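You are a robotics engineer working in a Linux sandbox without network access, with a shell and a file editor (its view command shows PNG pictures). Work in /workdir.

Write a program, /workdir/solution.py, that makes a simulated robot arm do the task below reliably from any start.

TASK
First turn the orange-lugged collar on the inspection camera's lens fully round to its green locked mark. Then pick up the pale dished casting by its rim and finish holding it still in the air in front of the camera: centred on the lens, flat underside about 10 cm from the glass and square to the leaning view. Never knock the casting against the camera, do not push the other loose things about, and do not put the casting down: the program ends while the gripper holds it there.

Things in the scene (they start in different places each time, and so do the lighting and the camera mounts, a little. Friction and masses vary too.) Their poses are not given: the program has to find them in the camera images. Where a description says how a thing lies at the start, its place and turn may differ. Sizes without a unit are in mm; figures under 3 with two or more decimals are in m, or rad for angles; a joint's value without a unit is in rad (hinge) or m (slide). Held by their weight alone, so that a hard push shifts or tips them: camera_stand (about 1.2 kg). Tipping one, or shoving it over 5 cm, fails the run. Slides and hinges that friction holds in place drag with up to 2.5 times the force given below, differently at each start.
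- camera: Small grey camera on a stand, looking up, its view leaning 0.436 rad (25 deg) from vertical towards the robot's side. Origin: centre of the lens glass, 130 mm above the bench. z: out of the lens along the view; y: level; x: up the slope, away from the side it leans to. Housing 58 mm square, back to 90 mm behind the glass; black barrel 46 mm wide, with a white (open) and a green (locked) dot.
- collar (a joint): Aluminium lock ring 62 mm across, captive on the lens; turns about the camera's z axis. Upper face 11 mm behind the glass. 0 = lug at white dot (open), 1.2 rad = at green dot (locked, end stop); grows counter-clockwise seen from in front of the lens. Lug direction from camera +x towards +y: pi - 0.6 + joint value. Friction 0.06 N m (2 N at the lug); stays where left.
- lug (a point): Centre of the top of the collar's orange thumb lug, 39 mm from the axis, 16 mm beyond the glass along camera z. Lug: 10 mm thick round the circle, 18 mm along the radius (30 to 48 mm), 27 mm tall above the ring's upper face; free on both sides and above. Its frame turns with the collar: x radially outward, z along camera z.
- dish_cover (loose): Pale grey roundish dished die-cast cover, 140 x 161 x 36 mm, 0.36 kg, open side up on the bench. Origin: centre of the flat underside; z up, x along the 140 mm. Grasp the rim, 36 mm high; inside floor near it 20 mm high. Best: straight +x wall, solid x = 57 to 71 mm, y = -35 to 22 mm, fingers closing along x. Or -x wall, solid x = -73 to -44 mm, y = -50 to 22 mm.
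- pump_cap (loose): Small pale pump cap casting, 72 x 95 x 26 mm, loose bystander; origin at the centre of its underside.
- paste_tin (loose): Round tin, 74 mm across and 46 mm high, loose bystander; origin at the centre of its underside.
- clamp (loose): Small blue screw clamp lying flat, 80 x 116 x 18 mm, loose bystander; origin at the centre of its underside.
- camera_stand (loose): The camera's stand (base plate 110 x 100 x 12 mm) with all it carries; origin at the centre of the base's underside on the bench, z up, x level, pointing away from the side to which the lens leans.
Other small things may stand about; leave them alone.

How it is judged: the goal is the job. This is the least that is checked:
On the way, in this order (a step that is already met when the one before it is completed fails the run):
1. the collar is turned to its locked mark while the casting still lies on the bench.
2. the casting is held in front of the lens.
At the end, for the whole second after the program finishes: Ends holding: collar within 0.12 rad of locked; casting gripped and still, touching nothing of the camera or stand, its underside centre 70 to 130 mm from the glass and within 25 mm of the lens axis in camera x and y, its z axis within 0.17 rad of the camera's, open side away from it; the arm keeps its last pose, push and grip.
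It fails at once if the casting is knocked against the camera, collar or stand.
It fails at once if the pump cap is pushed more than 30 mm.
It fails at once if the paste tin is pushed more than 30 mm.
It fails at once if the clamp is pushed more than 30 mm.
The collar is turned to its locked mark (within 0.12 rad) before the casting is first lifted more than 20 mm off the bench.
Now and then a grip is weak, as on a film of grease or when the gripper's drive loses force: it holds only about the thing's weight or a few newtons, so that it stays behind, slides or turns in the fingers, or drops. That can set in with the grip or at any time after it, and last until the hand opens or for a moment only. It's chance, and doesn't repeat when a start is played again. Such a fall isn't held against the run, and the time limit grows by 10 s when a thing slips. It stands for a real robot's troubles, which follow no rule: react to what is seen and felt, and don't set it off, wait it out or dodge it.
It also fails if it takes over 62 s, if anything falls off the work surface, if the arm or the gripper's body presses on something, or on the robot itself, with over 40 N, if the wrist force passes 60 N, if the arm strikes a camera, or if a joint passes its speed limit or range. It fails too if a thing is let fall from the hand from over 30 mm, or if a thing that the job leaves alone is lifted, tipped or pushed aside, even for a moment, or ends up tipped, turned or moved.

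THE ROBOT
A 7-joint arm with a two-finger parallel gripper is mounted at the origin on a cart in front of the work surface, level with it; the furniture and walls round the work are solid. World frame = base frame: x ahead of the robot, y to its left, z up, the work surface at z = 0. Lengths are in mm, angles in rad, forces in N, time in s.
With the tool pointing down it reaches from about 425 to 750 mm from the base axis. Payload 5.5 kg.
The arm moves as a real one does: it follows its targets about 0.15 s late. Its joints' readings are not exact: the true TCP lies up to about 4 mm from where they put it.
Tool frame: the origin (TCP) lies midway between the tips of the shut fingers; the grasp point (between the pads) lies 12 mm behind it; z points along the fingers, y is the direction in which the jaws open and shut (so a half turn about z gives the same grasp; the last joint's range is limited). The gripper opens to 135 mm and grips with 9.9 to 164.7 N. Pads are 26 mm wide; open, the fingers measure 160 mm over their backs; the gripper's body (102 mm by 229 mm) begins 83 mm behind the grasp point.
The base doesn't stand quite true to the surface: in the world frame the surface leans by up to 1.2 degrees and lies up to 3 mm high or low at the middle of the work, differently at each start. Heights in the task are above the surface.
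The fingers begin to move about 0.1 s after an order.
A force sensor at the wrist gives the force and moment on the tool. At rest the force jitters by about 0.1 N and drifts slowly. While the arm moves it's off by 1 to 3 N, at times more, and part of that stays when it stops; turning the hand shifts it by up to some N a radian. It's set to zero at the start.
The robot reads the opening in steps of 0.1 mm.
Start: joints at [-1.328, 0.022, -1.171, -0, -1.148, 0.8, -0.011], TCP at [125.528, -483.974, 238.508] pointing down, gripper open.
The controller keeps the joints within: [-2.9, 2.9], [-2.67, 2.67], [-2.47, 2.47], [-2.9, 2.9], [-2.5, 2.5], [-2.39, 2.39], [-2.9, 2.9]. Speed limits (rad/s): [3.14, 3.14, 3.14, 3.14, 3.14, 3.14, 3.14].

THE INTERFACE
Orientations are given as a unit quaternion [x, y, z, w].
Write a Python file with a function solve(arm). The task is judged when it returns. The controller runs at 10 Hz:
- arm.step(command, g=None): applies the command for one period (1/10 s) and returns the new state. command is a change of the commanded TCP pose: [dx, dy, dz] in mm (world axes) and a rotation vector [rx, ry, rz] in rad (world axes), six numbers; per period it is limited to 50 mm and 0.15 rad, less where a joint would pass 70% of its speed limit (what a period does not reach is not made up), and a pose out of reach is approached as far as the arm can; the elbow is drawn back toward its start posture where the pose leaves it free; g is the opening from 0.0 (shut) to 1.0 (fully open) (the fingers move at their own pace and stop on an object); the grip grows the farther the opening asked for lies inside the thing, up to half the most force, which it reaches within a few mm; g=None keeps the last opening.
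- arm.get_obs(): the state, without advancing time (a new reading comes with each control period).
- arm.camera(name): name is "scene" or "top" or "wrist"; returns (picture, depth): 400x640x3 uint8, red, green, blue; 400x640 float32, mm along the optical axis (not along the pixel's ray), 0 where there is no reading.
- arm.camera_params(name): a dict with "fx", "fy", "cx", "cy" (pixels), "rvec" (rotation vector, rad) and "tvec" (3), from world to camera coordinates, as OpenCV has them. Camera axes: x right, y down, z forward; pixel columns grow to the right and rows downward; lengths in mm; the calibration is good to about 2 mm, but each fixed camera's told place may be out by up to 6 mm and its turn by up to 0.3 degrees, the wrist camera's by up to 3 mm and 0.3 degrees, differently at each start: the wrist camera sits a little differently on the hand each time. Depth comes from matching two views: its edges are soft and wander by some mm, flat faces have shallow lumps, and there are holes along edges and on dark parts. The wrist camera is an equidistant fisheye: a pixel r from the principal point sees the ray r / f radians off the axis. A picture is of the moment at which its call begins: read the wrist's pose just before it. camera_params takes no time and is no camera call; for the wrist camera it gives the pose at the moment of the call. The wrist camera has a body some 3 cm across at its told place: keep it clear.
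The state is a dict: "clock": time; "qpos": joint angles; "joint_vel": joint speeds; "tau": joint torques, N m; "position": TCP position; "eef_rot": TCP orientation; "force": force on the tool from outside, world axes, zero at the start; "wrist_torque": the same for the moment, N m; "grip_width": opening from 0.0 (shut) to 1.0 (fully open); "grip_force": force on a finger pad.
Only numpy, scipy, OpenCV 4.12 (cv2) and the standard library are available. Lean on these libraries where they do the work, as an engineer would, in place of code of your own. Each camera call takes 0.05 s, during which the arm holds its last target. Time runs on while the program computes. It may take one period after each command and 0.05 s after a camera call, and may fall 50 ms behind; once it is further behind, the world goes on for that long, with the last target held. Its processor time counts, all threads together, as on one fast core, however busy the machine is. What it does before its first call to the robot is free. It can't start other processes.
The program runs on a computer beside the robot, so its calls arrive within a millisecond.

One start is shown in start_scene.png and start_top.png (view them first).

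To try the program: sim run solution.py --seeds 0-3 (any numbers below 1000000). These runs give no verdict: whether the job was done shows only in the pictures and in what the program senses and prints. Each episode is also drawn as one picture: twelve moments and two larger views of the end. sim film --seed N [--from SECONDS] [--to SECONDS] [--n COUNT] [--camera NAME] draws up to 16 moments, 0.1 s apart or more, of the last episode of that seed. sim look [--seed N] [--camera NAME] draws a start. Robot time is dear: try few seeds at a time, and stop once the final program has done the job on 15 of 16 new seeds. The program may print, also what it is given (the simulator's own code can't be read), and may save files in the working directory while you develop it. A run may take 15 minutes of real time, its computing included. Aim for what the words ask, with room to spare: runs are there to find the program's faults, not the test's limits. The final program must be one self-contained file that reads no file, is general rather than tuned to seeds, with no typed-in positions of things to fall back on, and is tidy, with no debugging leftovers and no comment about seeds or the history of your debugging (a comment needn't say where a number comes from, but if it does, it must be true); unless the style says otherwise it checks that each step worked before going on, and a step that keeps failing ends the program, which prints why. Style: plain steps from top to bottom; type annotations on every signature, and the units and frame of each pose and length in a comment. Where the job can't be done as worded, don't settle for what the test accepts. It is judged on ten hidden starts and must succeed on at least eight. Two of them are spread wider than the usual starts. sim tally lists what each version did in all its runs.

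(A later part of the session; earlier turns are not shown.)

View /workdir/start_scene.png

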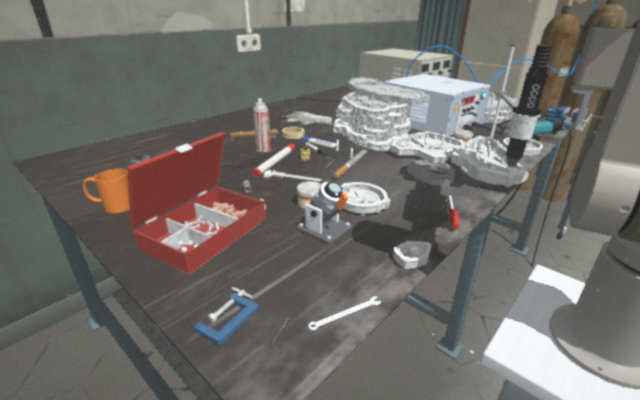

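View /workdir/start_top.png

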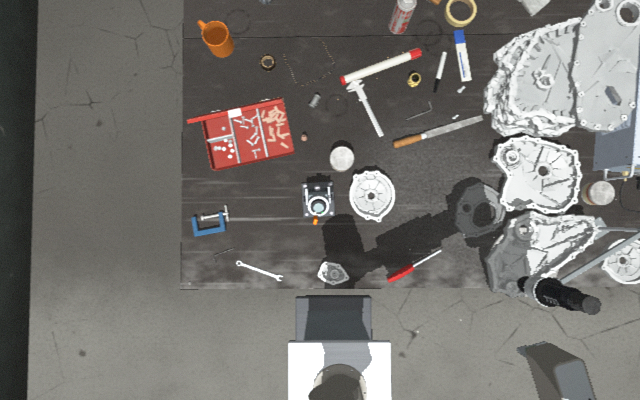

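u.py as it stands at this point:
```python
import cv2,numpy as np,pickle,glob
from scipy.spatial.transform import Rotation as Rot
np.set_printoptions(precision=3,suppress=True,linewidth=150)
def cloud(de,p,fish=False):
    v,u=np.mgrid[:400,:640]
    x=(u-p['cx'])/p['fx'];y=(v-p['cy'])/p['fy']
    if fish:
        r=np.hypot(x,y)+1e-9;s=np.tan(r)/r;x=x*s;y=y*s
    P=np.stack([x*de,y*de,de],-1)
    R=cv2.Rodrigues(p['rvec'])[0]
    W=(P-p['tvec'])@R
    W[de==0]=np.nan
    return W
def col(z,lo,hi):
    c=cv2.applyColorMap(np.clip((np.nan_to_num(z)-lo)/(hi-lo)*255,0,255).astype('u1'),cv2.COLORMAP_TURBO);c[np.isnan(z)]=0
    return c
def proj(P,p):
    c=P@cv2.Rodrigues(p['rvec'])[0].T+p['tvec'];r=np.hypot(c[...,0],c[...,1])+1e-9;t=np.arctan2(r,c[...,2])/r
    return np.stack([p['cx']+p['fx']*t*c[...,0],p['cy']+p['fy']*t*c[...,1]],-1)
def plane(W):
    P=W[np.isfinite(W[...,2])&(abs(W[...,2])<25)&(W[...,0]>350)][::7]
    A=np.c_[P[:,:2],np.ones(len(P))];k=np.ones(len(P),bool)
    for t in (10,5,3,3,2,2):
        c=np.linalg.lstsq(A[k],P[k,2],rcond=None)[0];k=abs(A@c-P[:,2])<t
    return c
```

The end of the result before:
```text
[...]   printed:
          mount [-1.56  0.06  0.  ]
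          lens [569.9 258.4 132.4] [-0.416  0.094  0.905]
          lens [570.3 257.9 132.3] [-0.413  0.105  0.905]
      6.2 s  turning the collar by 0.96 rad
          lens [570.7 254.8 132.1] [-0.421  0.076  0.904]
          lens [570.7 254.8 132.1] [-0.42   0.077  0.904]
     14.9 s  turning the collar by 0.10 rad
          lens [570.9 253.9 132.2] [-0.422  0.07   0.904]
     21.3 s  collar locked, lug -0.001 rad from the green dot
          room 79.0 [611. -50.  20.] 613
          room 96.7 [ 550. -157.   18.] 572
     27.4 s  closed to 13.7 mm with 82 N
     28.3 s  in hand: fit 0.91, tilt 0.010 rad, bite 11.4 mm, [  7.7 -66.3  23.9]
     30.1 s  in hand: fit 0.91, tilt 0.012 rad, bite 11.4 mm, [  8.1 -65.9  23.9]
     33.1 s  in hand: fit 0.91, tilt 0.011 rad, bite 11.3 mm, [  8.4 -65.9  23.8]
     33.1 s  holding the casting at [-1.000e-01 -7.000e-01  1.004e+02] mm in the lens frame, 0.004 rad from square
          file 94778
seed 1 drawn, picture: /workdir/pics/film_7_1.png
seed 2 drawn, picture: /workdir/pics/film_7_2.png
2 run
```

```bash
cd /workdir; cat > lg.py <<'E'
from u import *
import sys
log,sh=pickle.load(open(f'data/r{sys.argv[1]}.pkl','rb'));a,b=float(sys.argv[2]),float(sys.argv[3])
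tp=log[0][0]['position'].copy()
for o,c,g in log:
  tp=tp+c[:3]
  if a<=o['clock']<=b:
    R=Rot.from_quat(o['eef_rot']).as_matrix()
    print(f"{o['clock']:.2f}",o['position'].round(1),(o['position']-tp).round(1),'q7',o['qpos'][6].round(2),'F',(o['force']@R).round(1),'T',(o['wrist_torque']@R).round(2),round(o['grip_width']*135,1),round(o['grip_force'],1))
E
python lg.py 82317 6.5 12.3; python lg.py 94778 8.5 13; python -c "
from u import *
rows=[]
for k in (82317,94778):
  log,sh=pickle.load(open(f'data/r{k}.pkl','rb'))
  rows.append(np.hstack([cv2.resize(sh[i][1][0][10:150,255:395,::-1],None,fx=3,fy=3,interpolation=2) for i in (3,4,5,6)]))
cv2.imwrite('pics/d.png',np.vstack(rows))"; sim film --seed 1 --from 7 --to 12 --camera wrist --n 12
```

View /workdir/pics/d.png

```text
6.50 [ 509.9 -125.   152.6] [-1.9 -0.2  2.7] q7 -0.42 F [-0.   2.3 -0.4] T [0.32 0.66 0.04] 28.0 0.0
6.60 [ 509.7 -124.9  151.2] [-3.5 -0.6  4.8] q7 -0.42 F [ 0.6  2.9 -0.1] T [0.3  0.74 0.04] 28.0 0.0
6.70 [ 511.7 -125.8  149.9] [-3.4 -2.2  8. ] q7 -0.42 F [ 0.4  1.7 -1.1] T [0.37 0.68 0.03] 28.0 0.0
6.80 [ 514.7 -125.4  147. ] [-2.6 -2.4  9.9] q7 -0.41 F [ 0.1  2.5 -0.3] T [0.33 0.66 0.03] 28.0 0.0
6.90 [ 517.  -123.8  141.6] [-2.4 -1.5  9.5] q7 -0.41 F [ 0.1  2.3 -0.2] T [0.34 0.67 0.03] 28.0 0.0
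7.00 [ 519.4 -122.3  136. ] [-2.  -0.6  8.3] q7 -0.41 F [-0.3  2.4 -0.4] T [0.33 0.69 0.04] 28.0 0.0
7.10 [ 521.6 -121.   131. ] [-1.3  0.3  6.9] q7 -0.41 F [ 0.3  2.3 -0.5] T [0.33 0.66 0.03] 28.0 0.0
7.20 [ 523.4 -120.   127. ] [-0.5  0.9  5.1] q7 -0.41 F [ 0.4  2.2 -0.2] T [0.34 0.69 0.03] 28.0 0.0
7.30 [ 524.2 -120.   124. ] [0.  0.8 2.9] q7 -0.41 F [ 0.3  1.9 -0.1] T [0.34 0.67 0.04] 28.0 0.0
7.40 [ 524.4 -120.6  122.4] [0.2 0.2 1.2] q7 -0.41 F [-0.   2.  -0.4] T [0.34 0.69 0.02] 28.0 0.0
7.50 [ 524.5 -120.8  121.9] [0.2 0.  0.8] q7 -0.41 F [ 0.3  2.4 -0.8] T [0.36 0.68 0.03] 16.5 0.0
7.60 [ 524.3 -121.2  121.6] [ 0.1 -0.4  0.5] q7 -0.41 F [1.  0.5 0. ] T [0.78 0.88 0.05] 12.1 0.9
7.70 [ 524.3 -121.3  121.5] [ 0.1 -0.5  0.4] q7 -0.41 F [ 1.5  0.6 -0.8] T [0.77 1.04 0.05] 11.6 0.8
7.80 [ 524.4 -121.4  121.5] [ 0.2 -0.6  0.4] q7 -0.41 F [ 1.   1.4 -1. ] T [0.58 0.95 0.04] 11.5 0.5
7.90 [ 524.7 -121.6  121.6] [ 0.5 -0.6  0.6] q7 -0.41 F [ 0.   2.2 -0.6] T [0.33 0.68 0.05] 11.5 0.0
8.00 [ 524.9 -121.7  121.7] [ 0.7 -0.3  0.7] q7 -0.41 F [-0.1  2.3 -0.7] T [0.34 0.69 0.02] 11.5 0.0
8.10 [ 525.1 -121.9  121.8] [1.  0.2 0.9] q7 -0.42 F [ 0.   2.4 -0.9] T [0.31 0.69 0.04] 11.5 0.0
8.20 [ 525.4 -122.1  121.9] [1.4 0.9 1.2] q7 -0.44 F [-0.   2.9 -0.3] T [0.32 0.7  0.04] 11.5 0.0
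8.30 [ 525.7 -122.5  122. ] [1.8 1.7 1.5] q7 -0.46 F [-0.9  4.4 -2.2] T [-0.2   0.58  0.05] 11.5 1.1
8.40 [ 525.6 -124.1  121.4] [1.7 1.6 1.1] q7 -0.49 F [-1.3  5.4 -3.1] T [-0.4   0.46  0.07] 11.5 1.3
8.50 [ 525.5 -126.1  120.8] [1.6 1.3 0.7] q7 -0.53 F [-1.5  5.3 -3.2] T [-0.45  0.44  0.08] 11.5 1.4
8.60 [ 525.  -128.1  119.9] [1.  1.2 0.1] q7 -0.58 F [-2.5  5.8 -3. ] T [-0.42  0.07  0.07] 11.5 1.8
8.70 [ 524.3 -130.1  118.7] [ 0.1  1.3 -0.9] q7 -0.63 F [-3.2  5.  -3.1] T [-0.4  -0.02  0.09] 11.5 2.0
8.80 [ 523.5 -132.3  117.3] [-0.9  1.3 -2.2] q7 -0.68 F [-4.   5.1 -3.6] T [-0.43 -0.15  0.08] 11.6 2.2
8.90 [ 523.1 -134.1  115.9] [-1.8  1.9 -3.4] q7 -0.74 F [-4.1  4.3 -7.4] T [-0.29 -0.27  0.11] 11.6 3.7
9.00 [ 523.2 -136.2  115.4] [-2.2  2.2 -3.8] q7 -0.8 F [-4.   4.1 -8.6] T [-0.25 -0.16  0.13] 11.6 4.4
9.10 [ 523.6 -138.6  115.2] [-2.6  2.3 -4. ] q7 -0.86 F [-3.7  3.7 -8.6] T [-0.23 -0.05  0.12] 11.6 4.8
9.20 [ 524.1 -141.   115. ] [-3.   2.3 -4.3] q7 -0.93 F [-4.   4.  -8.7] T [-0.21  0.05  0.14] 11.6 5.2
9.30 [ 524.7 -143.4  114.9] [-3.4  2.2 -4.5] q7 -0.99 F [-3.4  4.2 -8.2] T [-0.17  0.19  0.17] 11.6 5.7
9.40 [ 525.5 -145.8  114.9] [-3.8  2.1 -4.7] q7 -1.06 F [-2.   3.8 -7.8] T [-0.14  0.35  0.17] 11.6 6.0
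9.50 [ 526.5 -148.1  114.9] [-4.1  1.9 -4.9] q7 -1.13 F [-1.8  3.2 -7.8] T [-0.14  0.52  0.18] 11.6 6.4
9.60 [ 527.5 -150.3  114.9] [-4.4  1.7 -5.2] q7 -1.19 F [-1.6  3.6 -7.9] T [-0.14  0.68  0.21] 11.6 6.9
9.70 [ 528.6 -152.4  115.1] [-4.6  1.4 -5.4] q7 -1.25 F [-1.1  3.  -7.5] T [-0.12  0.83  0.22] 11.6 7.1
9.80 [ 529.7 -154.3  115.3] [-4.7  1.1 -5.6] q7 -1.31 F [-0.7  2.6 -6.8] T [-0.13  0.79  0.22] 11.6 7.8
9.90 [ 531.1 -156.   115.5] [-4.6  0.8 -5.7] q7 -1.36 F [-0.4  2.8 -4.1] T [-0.05  0.88  0.25] 11.7 8.3
10.00 [ 532.3 -157.5  115.7] [-4.6  0.4 -5.8] q7 -1.41 F [-0.7  2.3 -2.8] T [-0.03  0.94  0.26] 11.7 8.7
10.10 [ 533.5 -158.9  115.9] [-4.4  0.1 -5.9] q7 -1.46 F [-0.5  1.8 -2.1] T [-0.01  0.99  0.25] 11.7 8.9
10.20 [ 534.6 -160.   116.2] [-4.3 -0.2 -5.9] q7 -1.5 F [-0.5  1.7 -1.7] T [-0.01  1.06  0.26] 11.7 9.0
10.30 [ 535.5 -160.9  116.4] [-4.1 -0.5 -6. ] q7 -1.53 F [ 0.1  1.4 -0.8] T [-0.    1.12  0.26] 11.7 9.1
10.40 [ 536.3 -160.9  117.3] [-3.8 -0.1 -5.2] q7 -1.56 F [0.6 3.1 2.7] T [-0.34  1.26  0.23] 11.7 7.6
10.50 [ 537.6 -160.3  119. ] [-2.9  0.8 -3.6] q7 -1.58 F [-1.3  4.1  5.9] T [-0.65  1.05  0.18] 11.6 6.4
10.60 [ 538.7 -160.3  120.3] [-1.9  0.9 -2.3] q7 -1.59 F [-1.2  4.6  7.2] T [-0.84  1.05  0.14] 11.6 6.0
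10.70 [ 539.4 -160.9  121.4] [-1.1  0.3 -1.3] q7 -1.6 F [-0.6  4.9  6.6] T [-0.88  1.15  0.12] 11.6 6.4
10.80 [ 539.9 -161.3  122.1] [-0.6 -0.1 -0.5] q7 -1.6 F [-0.7  4.9  7.1] T [-0.91  1.14  0.11] 11.6 6.7
10.90 [ 540.2 -161.5  122.6] [-0.3 -0.3 -0.1] q7 -1.6 F [-0.9  4.8  7. ] T [-0.93  1.15  0.11] 11.6 6.8
11.00 [ 540.5 -161.6  122.9] [-0.1 -0.4  0.2] q7 -1.6 F [-0.7  4.8  7.3] T [-0.93  1.16  0.1 ] 11.6 6.9
11.10 [ 541.2 -161.9  123.9] [ 0.6 -0.7  1.3] q7 -1.6 F [-2.7  3.3 -0.4] T [-0.43  0.61  0.04] 18.5 0.0
11.20 [ 541.4 -161.9  124.1] [ 0.8 -0.7  1.5] q7 -1.6 F [-2.6  3.4 -0. ] T [-0.43  0.61  0.04] 19.9 0.0
11.30 [ 541.4 -161.9  124.1] [ 0.8 -0.7  1.5] q7 -1.6 F [-2.5  3.5  0. ] T [-0.45  0.6   0.03] 20.0 0.0
11.40 [ 541.4 -162.   124.1] [ 2.1 -0.3 -1.6] q7 -1.6 F [-3.3  3.7  0. ] T [-0.48  0.52  0.05] 20.0 0.0
11.50 [ 541.5 -163.6  125.4] [ 5.7 -0.9 -8.3] q7 -1.6 F [-2.5  2.3  0.3] T [-0.34  0.58  0.05] 20.0 0.0
11.60 [ 537.3 -163.7  128.9] [  5.8   0.4 -14.6] q7 -1.6 F [-2.1  4.3  0.7] T [-0.49  0.62  0.04] 20.0 0.0
11.70 [ 533.  -164.6  138. ] [  4.9   0.6 -13.5] q7 -1.6 F [-1.9  3.9  0. ] T [-0.45  0.65  0.04] 20.0 0.0
11.80 [ 530.  -165.3  147.5] [ 3.3  0.2 -7. ] q7 -1.6 F [-2.6  3.5 -1.2] T [-0.44  0.6   0.05] 20.0 0.0
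11.90 [ 528.2 -165.8  153. ] [-0.4 -1.7 -2.8] q7 -1.6 F [-2.3  3.4 -1.3] T [-0.46  0.65  0.04] 20.0 0.0
12.00 [ 528.6 -165.6  155.9] [-5.3 -6.1 -3.7] q7 -1.59 F [-0.7  2.9  0.2] T [-0.44  0.79  0.04] 20.0 0.0
12.10 [ 533.  -161.7  161.6] [-9.3 -9.2 -3.9] q7 -1.54 F [-1.5  3.5  1.1] T [-0.43  0.76  0.06] 20.0 0.0
12.20 [ 540.4 -153.1  169.1] [-12.6  -9.8  -4. ] q7 -1.46 F [-2.6  3.6 -1. ] T [-0.4   0.66  0.05] 20.0 0.0
12.30 [ 549.3 -144.4  176. ] [-16.1 -11.5  -5.8] q7 -1.36 F [-2.   3.1 -0.7] T [-0.37  0.74  0.03] 20.0 0.0
8.50 [540.5 282.  120.6] [ 0.2 -0.8  1.5] q7 1.51 F [-0.3  0.3  0.2] T [ 0.29  0.71 -0.01] 28.0 0.0
8.60 [540.8 282.  120.1] [ 0.4 -0.8  1. ] q7 1.51 F [-0.   0.1  0. ] T [ 0.3   0.72 -0.  ] 16.5 0.0
8.70 [540.7 281.8 119.8] [ 0.4 -1.   0.8] q7 1.51 F [ 0.4 -1.4 -1.1] T [0.71 0.82 0.  ] 12.1 0.8
8.80 [540.7 281.8 119.8] [ 0.3 -1.   0.7] q7 1.51 F [ 0.3 -1.7 -1.8] T [ 0.78  0.78 -0.01] 11.6 0.9
8.90 [540.9 282.1 119.8] [ 0.6 -0.7  0.8] q7 1.51 F [ 0.5 -1.1 -0.6] T [0.72 0.84 0.01] 11.5 0.8
9.00 [541.1 282.3 119.8] [ 0.8 -0.4  0.8] q7 1.51 F [ 0.3 -1.4 -1.4] T [0.76 0.79 0.01] 11.5 0.9
9.10 [541.  282.3 119.6] [ 1.  -0.1  0.7] q7 1.51 F [-0.4 -0.6 -1.2] T [0.59 0.62 0.  ] 11.5 0.5
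9.20 [540.8 282.1 119. ] [1.2 0.3 0.2] q7 1.5 F [0.2 0.3 0.1] T [ 0.27  0.7  -0.  ] 11.5 0.0
9.30 [540.2 281.5 117.9] [ 1.2  0.6 -0.7] q7 1.48 F [-0.5  1.3 -1.5] T [-0.03  0.59  0.  ] 11.5 0.7
9.40 [539.4 280.4 116.6] [ 1.1  0.6 -1.9] q7 1.46 F [ 0.5  1.4 -1.6] T [-0.07  0.75  0.01] 11.5 0.7
9.50 [538.9 279.2 116.6] [ 1.3  0.7 -1.6] q7 1.43 F [0.7 1.  0.8] T [-0.01  0.84 -0.  ] 11.5 0.5
9.60 [538.8 278.7 116.9] [ 2.1  1.7 -1.2] q7 1.39 F [0.8 1.3 0.9] T [-0.07  0.89 -0.01] 11.5 0.5
9.70 [538.6 277.7 117. ] [ 2.7  2.6 -0.9] q7 1.35 F [0.5 1.6 0.5] T [-0.08  0.9   0.  ] 11.5 0.7
9.80 [537.8 276.  116.8] [ 2.9  2.8 -0.9] q7 1.31 F [1.7 0.9 0.3] T [-0.04  1.09  0.03] 11.5 2.1
9.90 [537.  273.9 116.6] [ 2.8  2.8 -0.9] q7 1.25 F [2.  0.7 1.1] T [-0.01  1.19  0.04] 11.6 2.7
10.00 [536.1 271.7 116.4] [ 2.6  3.  -1.1] q7 1.2 F [0.6 0.8 0.6] T [-0.02  0.84  0.07] 11.6 2.9
10.10 [535.2 269.7 116.3] [ 2.4  3.3 -1.3] q7 1.14 F [1.1 0.9 1.7] T [-0.1   1.05  0.06] 11.6 2.8
10.20 [534.4 267.4 116.1] [ 2.1  3.5 -1.4] q7 1.08 F [2.  1.  1.2] T [-0.19  1.14  0.03] 11.6 2.5
10.30 [533.7 264.9 116.1] [ 1.8  3.4 -1.6] q7 1.01 F [1.7 1.1 2.2] T [-0.21  1.2   0.06] 11.6 2.8
10.40 [533.2 262.3 116.1] [ 1.5  3.3 -1.8] q7 0.95 F [2.6 1.2 1.9] T [-0.25  1.24  0.04] 11.6 2.9
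10.50 [532.8 259.7 116.1] [ 1.2  3.1 -2. ] q7 0.88 F [2.7 1.3 2.2] T [-0.3   1.29  0.05] 11.6 3.1
10.60 [532.6 257.2 116.2] [ 0.9  2.8 -2.2] q7 0.82 F [2.7 1.3 2.9] T [-0.36  1.32  0.04] 11.6 3.1
10.70 [532.5 254.8 116.4] [ 0.6  2.5 -2.3] q7 0.76 F [2.2 2.3 3.2] T [-0.41  1.35  0.06] 11.6 2.9
10.80 [532.5 252.5 116.6] [ 0.5  2.3 -2.4] q7 0.7 F [2.8 1.5 2.8] T [-0.49  1.35  0.04] 11.6 2.8
10.90 [532.7 250.5 116.9] [ 0.3  1.9 -2.4] q7 0.65 F [2.6 1.5 2.8] T [-0.54  1.34  0.04] 11.6 2.6
11.00 [532.9 248.7 117.3] [ 0.2  1.6 -2.4] q7 0.6 F [2.9 1.7 3.1] T [-0.59  1.34  0.05] 11.6 2.4
11.10 [533.1 247.1 117.6] [ 0.2  1.3 -2.4] q7 0.56 F [3.  2.3 2.7] T [-0.65  1.33  0.02] 11.6 2.3
11.20 [533.4 245.8 117.8] [ 0.3  0.9 -2.3] q7 0.52 F [2.7 2.3 2.6] T [-0.67  1.31  0.02] 11.5 2.1
11.30 [533.6 244.7 118.2] [ 0.3  0.5 -2.2] q7 0.49 F [2.5 2.6 1.8] T [-0.75  1.27  0.01] 11.5 1.7
11.40 [533.9 244.1 119.2] [ 0.4  0.4 -1.2] q7 0.47 F [1.6 2.3 2.3] T [-0.75  0.97  0.01] 11.5 1.5
11.50 [534.1 243.8 120.2] [ 0.5  0.2 -0.2] q7 0.45 F [1.4 2.2 1.9] T [-0.77  0.86 -0.01] 11.5 1.2
11.60 [534.1 243.6 120.8] [0.6 0.1 0.4] q7 0.45 F [1.  2.6 1.8] T [-0.77  0.78 -0.02] 11.5 1.0
11.70 [534.1 243.6 121.1] [0.5 0.  0.6] q7 0.44 F [0.7 2.4 1.7] T [-0.78  0.73  0.01] 11.5 0.9
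11.80 [534.  243.6 121.2] [0.5 0.  0.7] q7 0.44 F [0.3 2.5 1.8] T [-0.74  0.65 -0.  ] 11.5 0.9
11.90 [534.  243.6 121.2] [ 0.5 -0.   0.7] q7 0.44 F [-0.1  2.3  1.7] T [-0.74  0.58 -0.  ] 11.5 0.9
12.00 [534.1 243.5 121.4] [ 0.5 -0.1  0.9] q7 0.44 F [-0.   0.9 -0.2] T [-0.42  0.64 -0.01] 18.5 0.0
12.10 [534.1 243.5 121.5] [ 0.5 -0.1  1. ] q7 0.44 F [-0.   0.9 -0.1] T [-0.41  0.64 -0.02] 19.9 0.0
12.20 [534.1 243.5 121.5] [ 0.6 -0.1  1. ] q7 0.44 F [ 0.1  1.  -0.2] T [-0.4   0.65 -0.02] 20.0 0.0
12.30 [534.1 243.6 121.7] [ 2.  -0.4 -1.8] q7 0.44 F [-0.  1.  0.] T [-0.43  0.66 -0.04] 20.0 0.0
12.40 [534.4 243.7 123.3] [ 5.8 -1.1 -8.1] q7 0.44 F [-0.7  1.6 -0.2] T [-0.46  0.57 -0.02] 20.0 0.0
12.50 [529.9 241.4 126. ] [  5.8  -4.6 -15.2] q7 0.44 F [1.1 0.  1.6] T [-0.38  0.76 -0.02] 20.0 0.0
12.60 [525.1 242.2 134.7] [  4.7  -4.7 -14.5] q7 0.44 F [1.  0.7 0.1] T [-0.38  0.65 -0.02] 20.0 0.0
12.70 [521.9 244.8 144.3] [ 2.8 -2.5 -7.9] q7 0.44 F [ 0.1  0.4 -1.5] T [-0.41  0.59 -0.03] 20.0 0.0
12.80 [519.9 246.3 150. ] [-1.5 -1.1 -3.5] q7 0.44 F [ 0.4  1.5 -1. ] T [-0.46  0.68 -0.02] 20.0 0.0
12.90 [520.7 247.3 154.1] [-7.6 -0.8 -3.2] q7 0.45 F [1.1 1.2 0.7] T [-0.39  0.73 -0.02] 20.0 0.0
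13.00 [524.9 248.  160. ] [-14.3  -1.   -3.5] q7 0.47 F [ 1.5  1.1 -0.6] T [-0.41  0.79 -0.02] 20.0 0.0
picture: /workdir/pics/part_0_1.png
```

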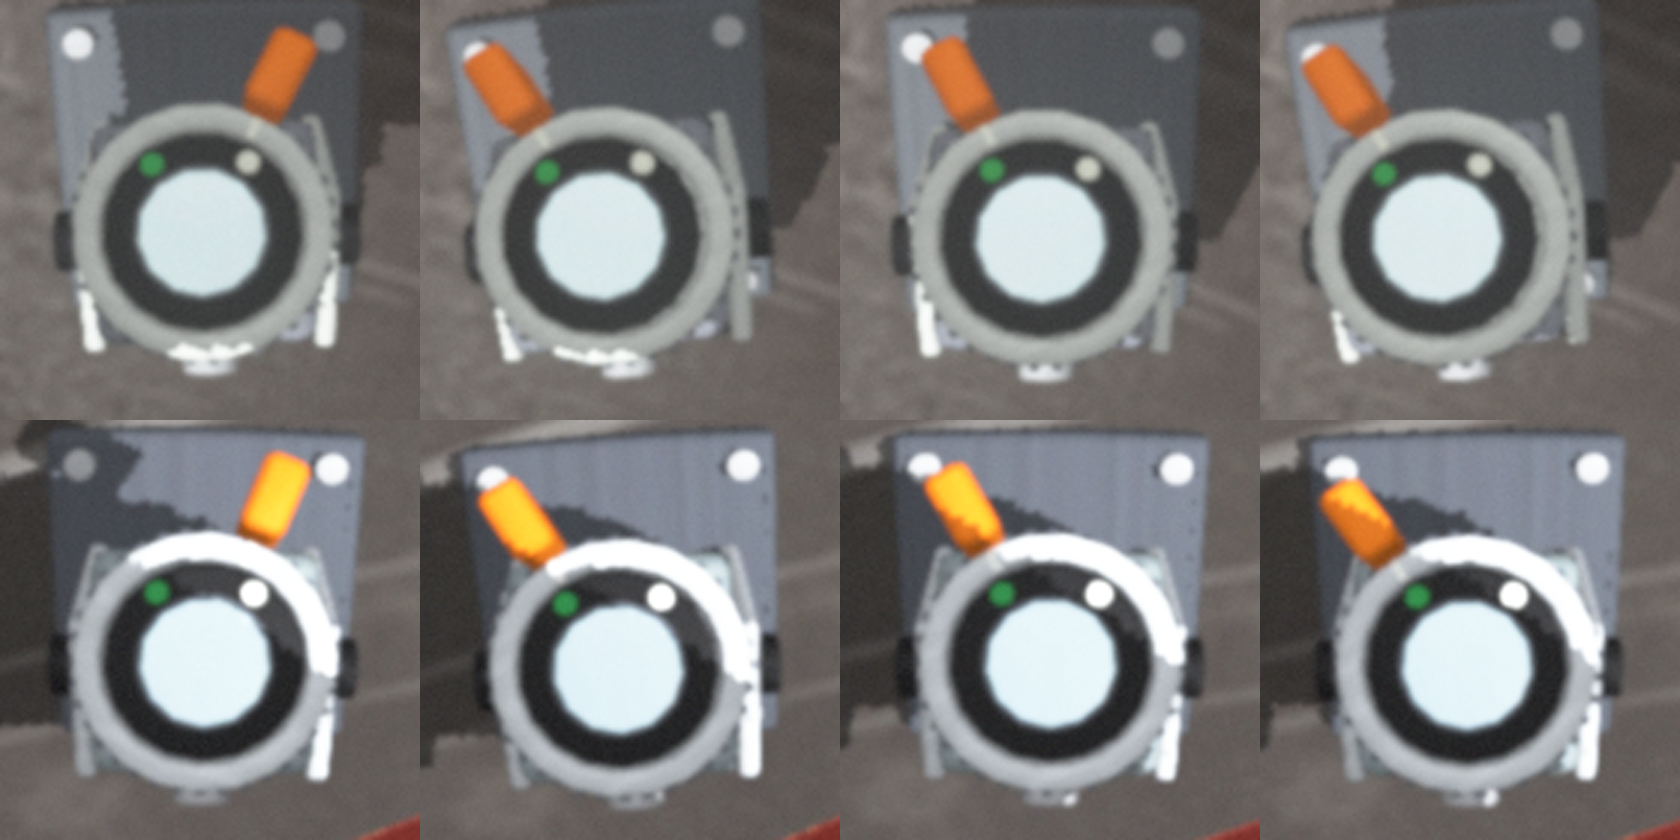

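```bash
cd /workdir; python lg.py 82317 15.8 18.9; echo; python lg.py 94778 16.8 19.6; echo;  python lg.py 94778 25.5 29
```

View /workdir/pics/part_0_1.png

View /workdir/pics/film_7_2.png

```text
15.80 [ 524.4 -167.1  149.1] [-4.3 -1.8  7.4] q7 -1.52 F [-1.7  4.  -0. ] T [-0.37  0.71  0.04] 28.0 0.0
15.90 [ 527.4 -166.9  146.7] [-3.4 -2.4  9.9] q7 -1.52 F [-1.9  3.5 -0.4] T [-0.29  0.67  0.04] 28.0 0.0
16.00 [ 530.1 -165.6  141.5] [-2.8 -2.   9.7] q7 -1.52 F [-1.8  2.9 -0.8] T [-0.3   0.69  0.04] 28.0 0.0
16.10 [ 532.4 -164.   135.8] [-2.3 -1.2  8.5] q7 -1.52 F [-1.6  3.3 -0.5] T [-0.33  0.68  0.04] 28.0 0.0
16.20 [ 534.6 -162.7  130.7] [-1.6 -0.4  6.9] q7 -1.52 F [-2.   3.9 -0.5] T [-0.32  0.69  0.05] 28.0 0.0
16.30 [ 536.4 -161.7  126.6] [-0.8  0.2  5. ] q7 -1.51 F [-2.5  3.8 -0.1] T [-0.32  0.69  0.04] 28.0 0.0
16.40 [ 537.6 -161.   123.8] [0.1 0.6 3. ] q7 -1.51 F [-1.9  3.3 -0.1] T [-0.32  0.69  0.06] 28.0 0.0
16.50 [ 538.2 -160.7  122.4] [0.8 0.9 1.6] q7 -1.51 F [-2.   3.4 -0.2] T [-0.32  0.69  0.05] 28.0 0.0
16.60 [ 538.4 -160.8  122. ] [0.9 0.9 1.2] q7 -1.51 F [-2.4  3.6 -0.4] T [-0.34  0.67  0.05] 16.5 0.0
16.70 [ 537.9 -161.6  121.6] [0.4 0.1 0.8] q7 -1.51 F [-1.9  3.7 -0.7] T [-0.33  0.71  0.05] 12.1 0.0
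16.80 [ 537.9 -161.8  121.6] [ 0.4 -0.2  0.8] q7 -1.51 F [-2.7  2.9 -0.3] T [-0.15  0.5   0.06] 11.6 0.4
16.90 [ 537.9 -161.9  121.6] [ 0.4 -0.3  0.8] q7 -1.51 F [-2.8  2.8 -0.5] T [-0.17  0.54  0.05] 11.5 0.3
17.00 [ 537.8 -162.   121.5] [ 0.1 -0.2  0.7] q7 -1.51 F [-2.6  3.1 -0.8] T [-0.21  0.55  0.05] 11.5 0.2
17.10 [ 537.8 -162.2  121.4] [-0.4  0.1  0.5] q7 -1.51 F [-2.7  3.1 -1.3] T [-0.25  0.62  0.05] 11.5 0.0
17.20 [ 537.8 -162.3  120.5] [-1.1  0.7 -0.7] q7 -1.53 F [-2.5  3.6 -0.6] T [-0.24  0.63  0.07] 11.5 0.2
17.30 [ 538.1 -162.6  119.4] [-1.9  1.3 -2.1] q7 -1.55 F [-2.3  2.6 -1.1] T [-0.17  0.61  0.05] 11.5 0.4
17.40 [ 538.6 -163.1  118.4] [-2.4  1.7 -3.3] q7 -1.58 F [-2.   3.3 -0.1] T [-0.39  0.65  0.04] 11.5 0.0
17.50 [ 539.7 -164.   118.4] [-2.4  1.5 -3.6] q7 -1.62 F [-2.   5.  -0.2] T [-0.79  0.77  0.05] 11.5 0.8
17.60 [ 541.1 -165.2  118.6] [-1.8  0.9 -3.7] q7 -1.65 F [-1.5  4.9  1.4] T [-0.76  0.95  0.06] 11.5 1.1
17.70 [ 542.3 -166.1  119.2] [-1.2  0.4 -3.2] q7 -1.68 F [-2.1  4.7  7.7] T [-0.67  0.85  0.11] 11.6 3.5
17.80 [ 542.7 -166.4  120.3] [-1.   0.2 -2.2] q7 -1.7 F [-1.5  4.9  6.3] T [-0.76  1.    0.16] 11.6 5.5
17.90 [ 543.3 -166.8  121.5] [-0.4 -0.2 -1.1] q7 -1.71 F [-1.3  4.6  6.7] T [-0.81  1.06  0.15] 11.6 5.8
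18.00 [ 543.5 -167.   122.2] [-0.2 -0.4 -0.4] q7 -1.71 F [-0.9  5.   6.7] T [-0.86  1.12  0.14] 11.6 6.1
18.10 [ 543.6 -167.   122.5] [-0.1 -0.4  0. ] q7 -1.71 F [-1.1  4.9  7. ] T [-0.88  1.09  0.13] 11.6 6.2
18.20 [ 543.6 -167.1  122.8] [-0.  -0.5  0.2] q7 -1.71 F [-0.8  4.8  6.7] T [-0.88  1.11  0.13] 11.6 6.4
18.30 [ 544.3 -167.6  123.6] [ 0.7 -1.   1.1] q7 -1.71 F [-2.9  3.3 -0.4] T [-0.45  0.62  0.05] 18.5 0.0
18.40 [ 544.6 -167.8  123.9] [ 0.9 -1.2  1.4] q7 -1.71 F [-2.5  3.2 -0.4] T [-0.46  0.62  0.05] 19.9 0.0
18.50 [ 544.6 -167.8  123.9] [ 0.9 -1.2  1.4] q7 -1.71 F [-2.5  3.4 -0.6] T [-0.45  0.61  0.05] 20.0 0.0
18.60 [ 544.7 -167.9  124.1] [ 2.3 -0.8 -1.5] q7 -1.71 F [-2.5  3.7 -0.4] T [-0.47  0.62  0.04] 20.0 0.0
18.70 [ 544.3 -167.5  125.2] [ 5.2  1.  -8.4] q7 -1.71 F [-2.5  3.4 -0. ] T [-0.48  0.62  0.03] 20.0 0.0
18.80 [ 541.9 -167.5  129.3] [  7.    2.8 -14.1] q7 -1.71 F [-2.9  3.   0.9] T [-0.43  0.59  0.05] 20.0 0.0
18.90 [ 537.3 -168.8  138.1] [  5.7   2.8 -13.2] q7 -1.71 F [-2.5  3.1 -0.7] T [-0.47  0.58  0.05] 20.0 0.0

16.80 [522.9 247.1 142.6] [-4.2  1.9 10.6] q7 0.52 F [ 0.5  1.1 -0.5] T [-0.32  0.69 -0.03] 28.0 0.0
16.90 [525.8 245.9 136.4] [-3.8  1.2  9.5] q7 0.52 F [ 0.2  0.5 -1.4] T [-0.31  0.68 -0.02] 28.0 0.0
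17.00 [528.6 244.8 130.4] [-3.   0.4  7.8] q7 0.52 F [0.2 0.8 0.6] T [-0.32  0.71 -0.03] 28.0 0.0
17.10 [530.9 244.  125.5] [-1.9 -0.2  5.6] q7 0.52 F [-0.1  1.6  0. ] T [-0.31  0.71 -0.02] 28.0 0.0
17.20 [532.5 243.4 122.1] [-0.7 -0.7  3.2] q7 0.52 F [0.5 1.2 0.2] T [-0.31  0.69 -0.02] 28.0 0.0
17.30 [533.4 243.1 120.4] [ 0.2 -0.9  1.5] q7 0.52 F [ 0.2  1.1 -0. ] T [-0.31  0.69 -0.03] 28.0 0.0
17.40 [533.7 243.1 120. ] [ 0.5 -1.   1. ] q7 0.52 F [ 0.4  1.2 -0.3] T [-0.33  0.69 -0.02] 16.5 0.0
17.50 [533.8 243.2 119.9] [ 0.6 -0.9  1. ] q7 0.52 F [ 0.2  1.  -0.1] T [-0.31  0.7  -0.02] 12.1 0.0
17.60 [533.9 243.3 119.9] [ 0.7 -0.8  0.9] q7 0.52 F [ 0.2  1.  -0.2] T [-0.31  0.71 -0.02] 11.6 0.0
17.70 [533.9 243.4 119.8] [ 0.7 -0.7  0.9] q7 0.52 F [ 0.3  1.  -0. ] T [-0.31  0.7  -0.01] 11.5 0.0
17.80 [534.  243.4 119.8] [ 0.7 -0.5  0.8] q7 0.52 F [ 0.3  1.  -0.3] T [-0.32  0.71 -0.04] 11.5 0.0
17.90 [534.1 243.2 119.7] [ 0.7 -0.1  0.6] q7 0.51 F [ 0.4  1.2 -0.3] T [-0.33  0.7  -0.02] 11.5 0.0
18.00 [534.2 242.6 119.4] [0.6 0.1 0.2] q7 0.5 F [ 0.1  1.  -0.4] T [-0.33  0.7  -0.03] 11.5 0.0
18.10 [534.4 241.8 119.2] [ 0.5  0.3 -0.3] q7 0.48 F [-0.5  2.8 -1.8] T [-0.73  0.57  0.  ] 11.5 0.7
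18.20 [534.2 241.  118.5] [-0.   0.6 -1.2] q7 0.45 F [-1.3  2.3 -1.5] T [-0.67  0.43  0.01] 11.5 0.6
18.30 [534.  240.1 117.8] [-0.5  0.7 -2.2] q7 0.43 F [-1.   2.8 -1.7] T [-0.72  0.44 -0.  ] 11.5 0.7
18.40 [534.1 239.  117.9] [-0.7  0.4 -2.2] q7 0.4 F [0.7 2.6 1.2] T [-0.73  0.77 -0.  ] 11.5 0.7
18.50 [534.4 238.3 118.8] [-0.6  0.2 -1.5] q7 0.37 F [0.8 3.2 1.2] T [-0.76  0.85 -0.01] 11.5 0.8
18.60 [534.8 237.9 119.7] [-0.3 -0.1 -0.6] q7 0.36 F [1.1 2.9 1.3] T [-0.78  0.86 -0.02] 11.5 0.8
18.70 [535.  237.7 120.3] [-0.  -0.3 -0. ] q7 0.35 F [1.  2.3 0.9] T [-0.79  0.86 -0.01] 11.5 0.8
18.80 [535.1 237.6 120.6] [ 0.  -0.3  0.3] q7 0.34 F [0.8 2.8 1.3] T [-0.81  0.85 -0.01] 11.5 0.8
18.90 [535.1 237.6 120.8] [ 0.1 -0.3  0.4] q7 0.34 F [0.8 2.9 1.2] T [-0.79  0.82 -0.01] 11.5 0.8
19.00 [535.1 237.6 120.8] [ 0.1 -0.3  0.5] q7 0.34 F [0.7 2.9 1.3] T [-0.79  0.78  0.01] 11.5 0.8
19.10 [535.2 237.6 121. ] [ 0.1 -0.3  0.7] q7 0.34 F [ 0.2  1.3 -0.3] T [-0.39  0.66 -0.01] 18.5 0.0
19.20 [535.2 237.6 121.1] [ 0.1 -0.3  0.7] q7 0.34 F [ 0.2  1.4 -0.3] T [-0.4   0.63 -0.02] 19.9 0.0
19.30 [535.2 237.6 121.1] [ 0.1 -0.3  0.8] q7 0.34 F [ 0.   1.4 -0.2] T [-0.42  0.64 -0.03] 20.0 0.0
19.40 [535.3 237.7 121.3] [ 1.6 -0.5 -2. ] q7 0.34 F [ 0.2  1.4 -0.1] T [-0.41  0.66 -0.03] 20.0 0.0
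19.50 [535.6 238.  123. ] [ 5.6 -0.9 -8.2] q7 0.34 F [-0.7  1.7  0.5] T [-0.46  0.57 -0.01] 20.0 0.0
19.60 [533.  237.3 126.6] [  7.5  -2.4 -14.4] q7 0.34 F [0.6 1.  0.8] T [-0.42  0.66 -0.01] 20.0 0.0

25.50 [610.7 -51.5  70.4] [ 0.3 -0.7 17.7] q7 0.42 F [0.7 0.1 0.4] T [ 0.04  0.01 -0.01] 32.0 0.0
25.60 [610.5 -51.5  58.7] [ 0.1 -0.6  9.1] q7 0.42 F [ 0.2 -0.1  0.6] T [ 0.04  0.01 -0.  ] 32.0 0.0
25.70 [610.4 -51.5  52.8] [-0.  -0.6  3.2] q7 0.41 F [0.3 0.1 0.5] T [ 0.05 -0.01 -0.01] 32.0 0.0
25.80 [610.5 -51.4  51. ] [ 0.1 -0.6  1.4] q7 0.41 F [0.2 0.4 0.1] T [ 0.04  0.02 -0.  ] 32.0 0.0
25.90 [610.6 -51.   50.7] [ 0.2 -0.2  1.1] q7 0.41 F [-0.1  0.4 -0. ] T [0.02 0.02 0.02] 32.0 0.0
26.00 [610.7 -50.9  50.5] [ 0.3 -0.1  0.9] q7 0.41 F [-0.1  0.6 -0.2] T [0.02 0.   0.01] 32.0 0.0
26.10 [610.7 -50.9  50.4] [ 0.3 -0.1  1.5] q7 0.41 F [-0.2  0.4 -0.3] T [0.04 0.03 0.01] 32.0 0.0
26.20 [610.6 -50.9  49.7] [ 0.2 -0.1  2.9] q7 0.41 F [-0.1  0.3 -0.3] T [0.03 0.01 0.01] 32.0 0.0
26.30 [610.2 -50.9  47.9] [-0.2 -0.1  4.4] q7 0.41 F [ 0.7 -0.1  0.1] T [ 0.07  0.06 -0.02] 32.0 0.0
26.40 [610.5 -50.9  45. ] [ 0.  -0.2  5.7] q7 0.41 F [ 0.4  0.3 -0.1] T [ 0.03  0.   -0.01] 32.0 0.0
26.50 [610.6 -50.9  41.1] [ 0.  -0.3  6.5] q7 0.41 F [ 0.4  0.3 -0.1] T [ 0.02  0.02 -0.01] 32.0 0.0
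26.60 [610.6 -50.9  36.7] [-0.  -0.3  6.7] q7 0.41 F [ 0.3 -0.   0.1] T [ 0.04  0.01 -0.02] 32.0 0.0
26.70 [610.6 -50.9  32.1] [-0.  -0.4  6.3] q7 0.41 F [0.3 0.2 0.2] T [ 0.04  0.01 -0.  ] 32.0 0.0
26.80 [610.6 -50.9  27.8] [-0.  -0.5  5.3] q7 0.41 F [ 0.3  0.2 -0.4] T [ 0.04  0.02 -0.  ] 32.0 0.0
26.90 [610.6 -50.9  24.3] [-0.  -0.5  3.9] q7 0.41 F [ 0.1  0.1 -0. ] T [0.04 0.01 0.  ] 32.0 0.0
27.00 [610.7 -50.9  21.8] [-0.  -0.5  2.2] q7 0.41 F [0.6 0.3 0.5] T [0.01 0.02 0.  ] 32.0 0.0
27.10 [610.7 -50.7  20.6] [ 0.  -0.3  1. ] q7 0.41 F [0.3 0.5 0.2] T [ 0.04  0.02 -0.01] 32.0 0.0
27.20 [610.8 -50.5  20.3] [ 0.1 -0.   0.6] q7 0.41 F [0.2 0.2 0.2] T [ 0.04  0.01 -0.  ] 19.5 0.0
27.30 [611.1 -50.4  20.2] [0.4 0.  0.6] q7 0.41 F [0.1 0.9 0.5] T [-0.09 -0.04 -0.03] 13.7 82.0
27.40 [611.1 -50.4  20.3] [0.4 0.  0.6] q7 0.41 F [0.2 0.6 0.6] T [-0.03 -0.02 -0.01] 13.7 81.9
27.50 [611.1 -50.4  20.2] [ 0.4  0.  -0.6] q7 0.41 F [0.2 0.6 0.7] T [-0.04 -0.01 -0.  ] 13.7 81.9
27.60 [611.1 -50.4  20.3] [ 0.4  0.  -4.1] q7 0.41 F [0.1 0.6 0.6] T [-0.03 -0.02  0.01] 13.7 81.9
27.70 [611.1 -50.4  20.2] [ 0.4  0.  -9.1] q7 0.41 F [0.1 0.5 0.6] T [-0.04 -0.01  0.01] 13.7 81.9
27.80 [611.3 -50.4  22.1] [  0.6   0.  -12.8] q7 0.41 F [-0.7  0.5  5. ] T [-0.32 -0.1  -0.01] 13.7 82.0
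27.90 [609.5 -50.2  26.9] [ -1.2   0.2 -13. ] q7 0.41 F [0.7 0.1 4.7] T [-0.23  0.06  0.02] 13.7 82.0
28.00 [610.  -50.3  34. ] [-0.7  0.2 -9.3] q7 0.41 F [-0.2  0.8  4.4] T [-0.24 -0.02 -0.01] 13.7 82.0
28.10 [610.8 -50.3  40. ] [ 0.1  0.1 -4.6] q7 0.41 F [0.2 0.5 3.5] T [-0.24 -0.02 -0.  ] 13.7 82.0
28.20 [610.9 -50.4  43.2] [ 0.2  0.1 -1.4] q7 0.41 F [0.2 0.3 3.5] T [-0.26 -0.02 -0.01] 13.7 82.0
28.30 [610.9 -50.3  44.3] [ 0.2  0.1 -0.3] q7 0.41 F [0.3 0.2 4. ] T [-0.26 -0.01  0.01] 13.7 82.0
28.45 [610.8 -50.3  44.9] [ 0.1  0.1 -1.8] q7 0.41 F [0.2 0.4 4.6] T [-0.27  0.01 -0.  ] 13.7 82.0
28.55 [610.7 -50.3  46.7] [-0.   0.1 -6.3] q7 0.41 F [-0.   0.4  4.8] T [-0.25 -0.    0.01] 13.7 82.0
28.65 [610.6 -50.3  51.8] [ -0.1   0.1 -11.4] q7 0.41 F [-0.5  0.4  5. ] T [-0.29  0.    0.01] 13.7 82.0
28.75 [610.7 -50.3  60.7] [  0.    0.1 -16. ] q7 0.41 F [0.2 0.8 5.1] T [-0.28 -0.02  0.02] 13.7 82.0
28.85 [610.9 -50.3  73.2] [  0.2   0.1 -19.9] q7 0.41 F [0.2 0.7 4.7] T [-0.25  0.   -0.03] 13.7 82.0
28.95 [611.  -50.3  88.6] [  0.3   0.1 -23. ] q7 0.42 F [0.2 0.2 4.9] T [-0.24 -0.02  0.01] 13.7 82.0
```

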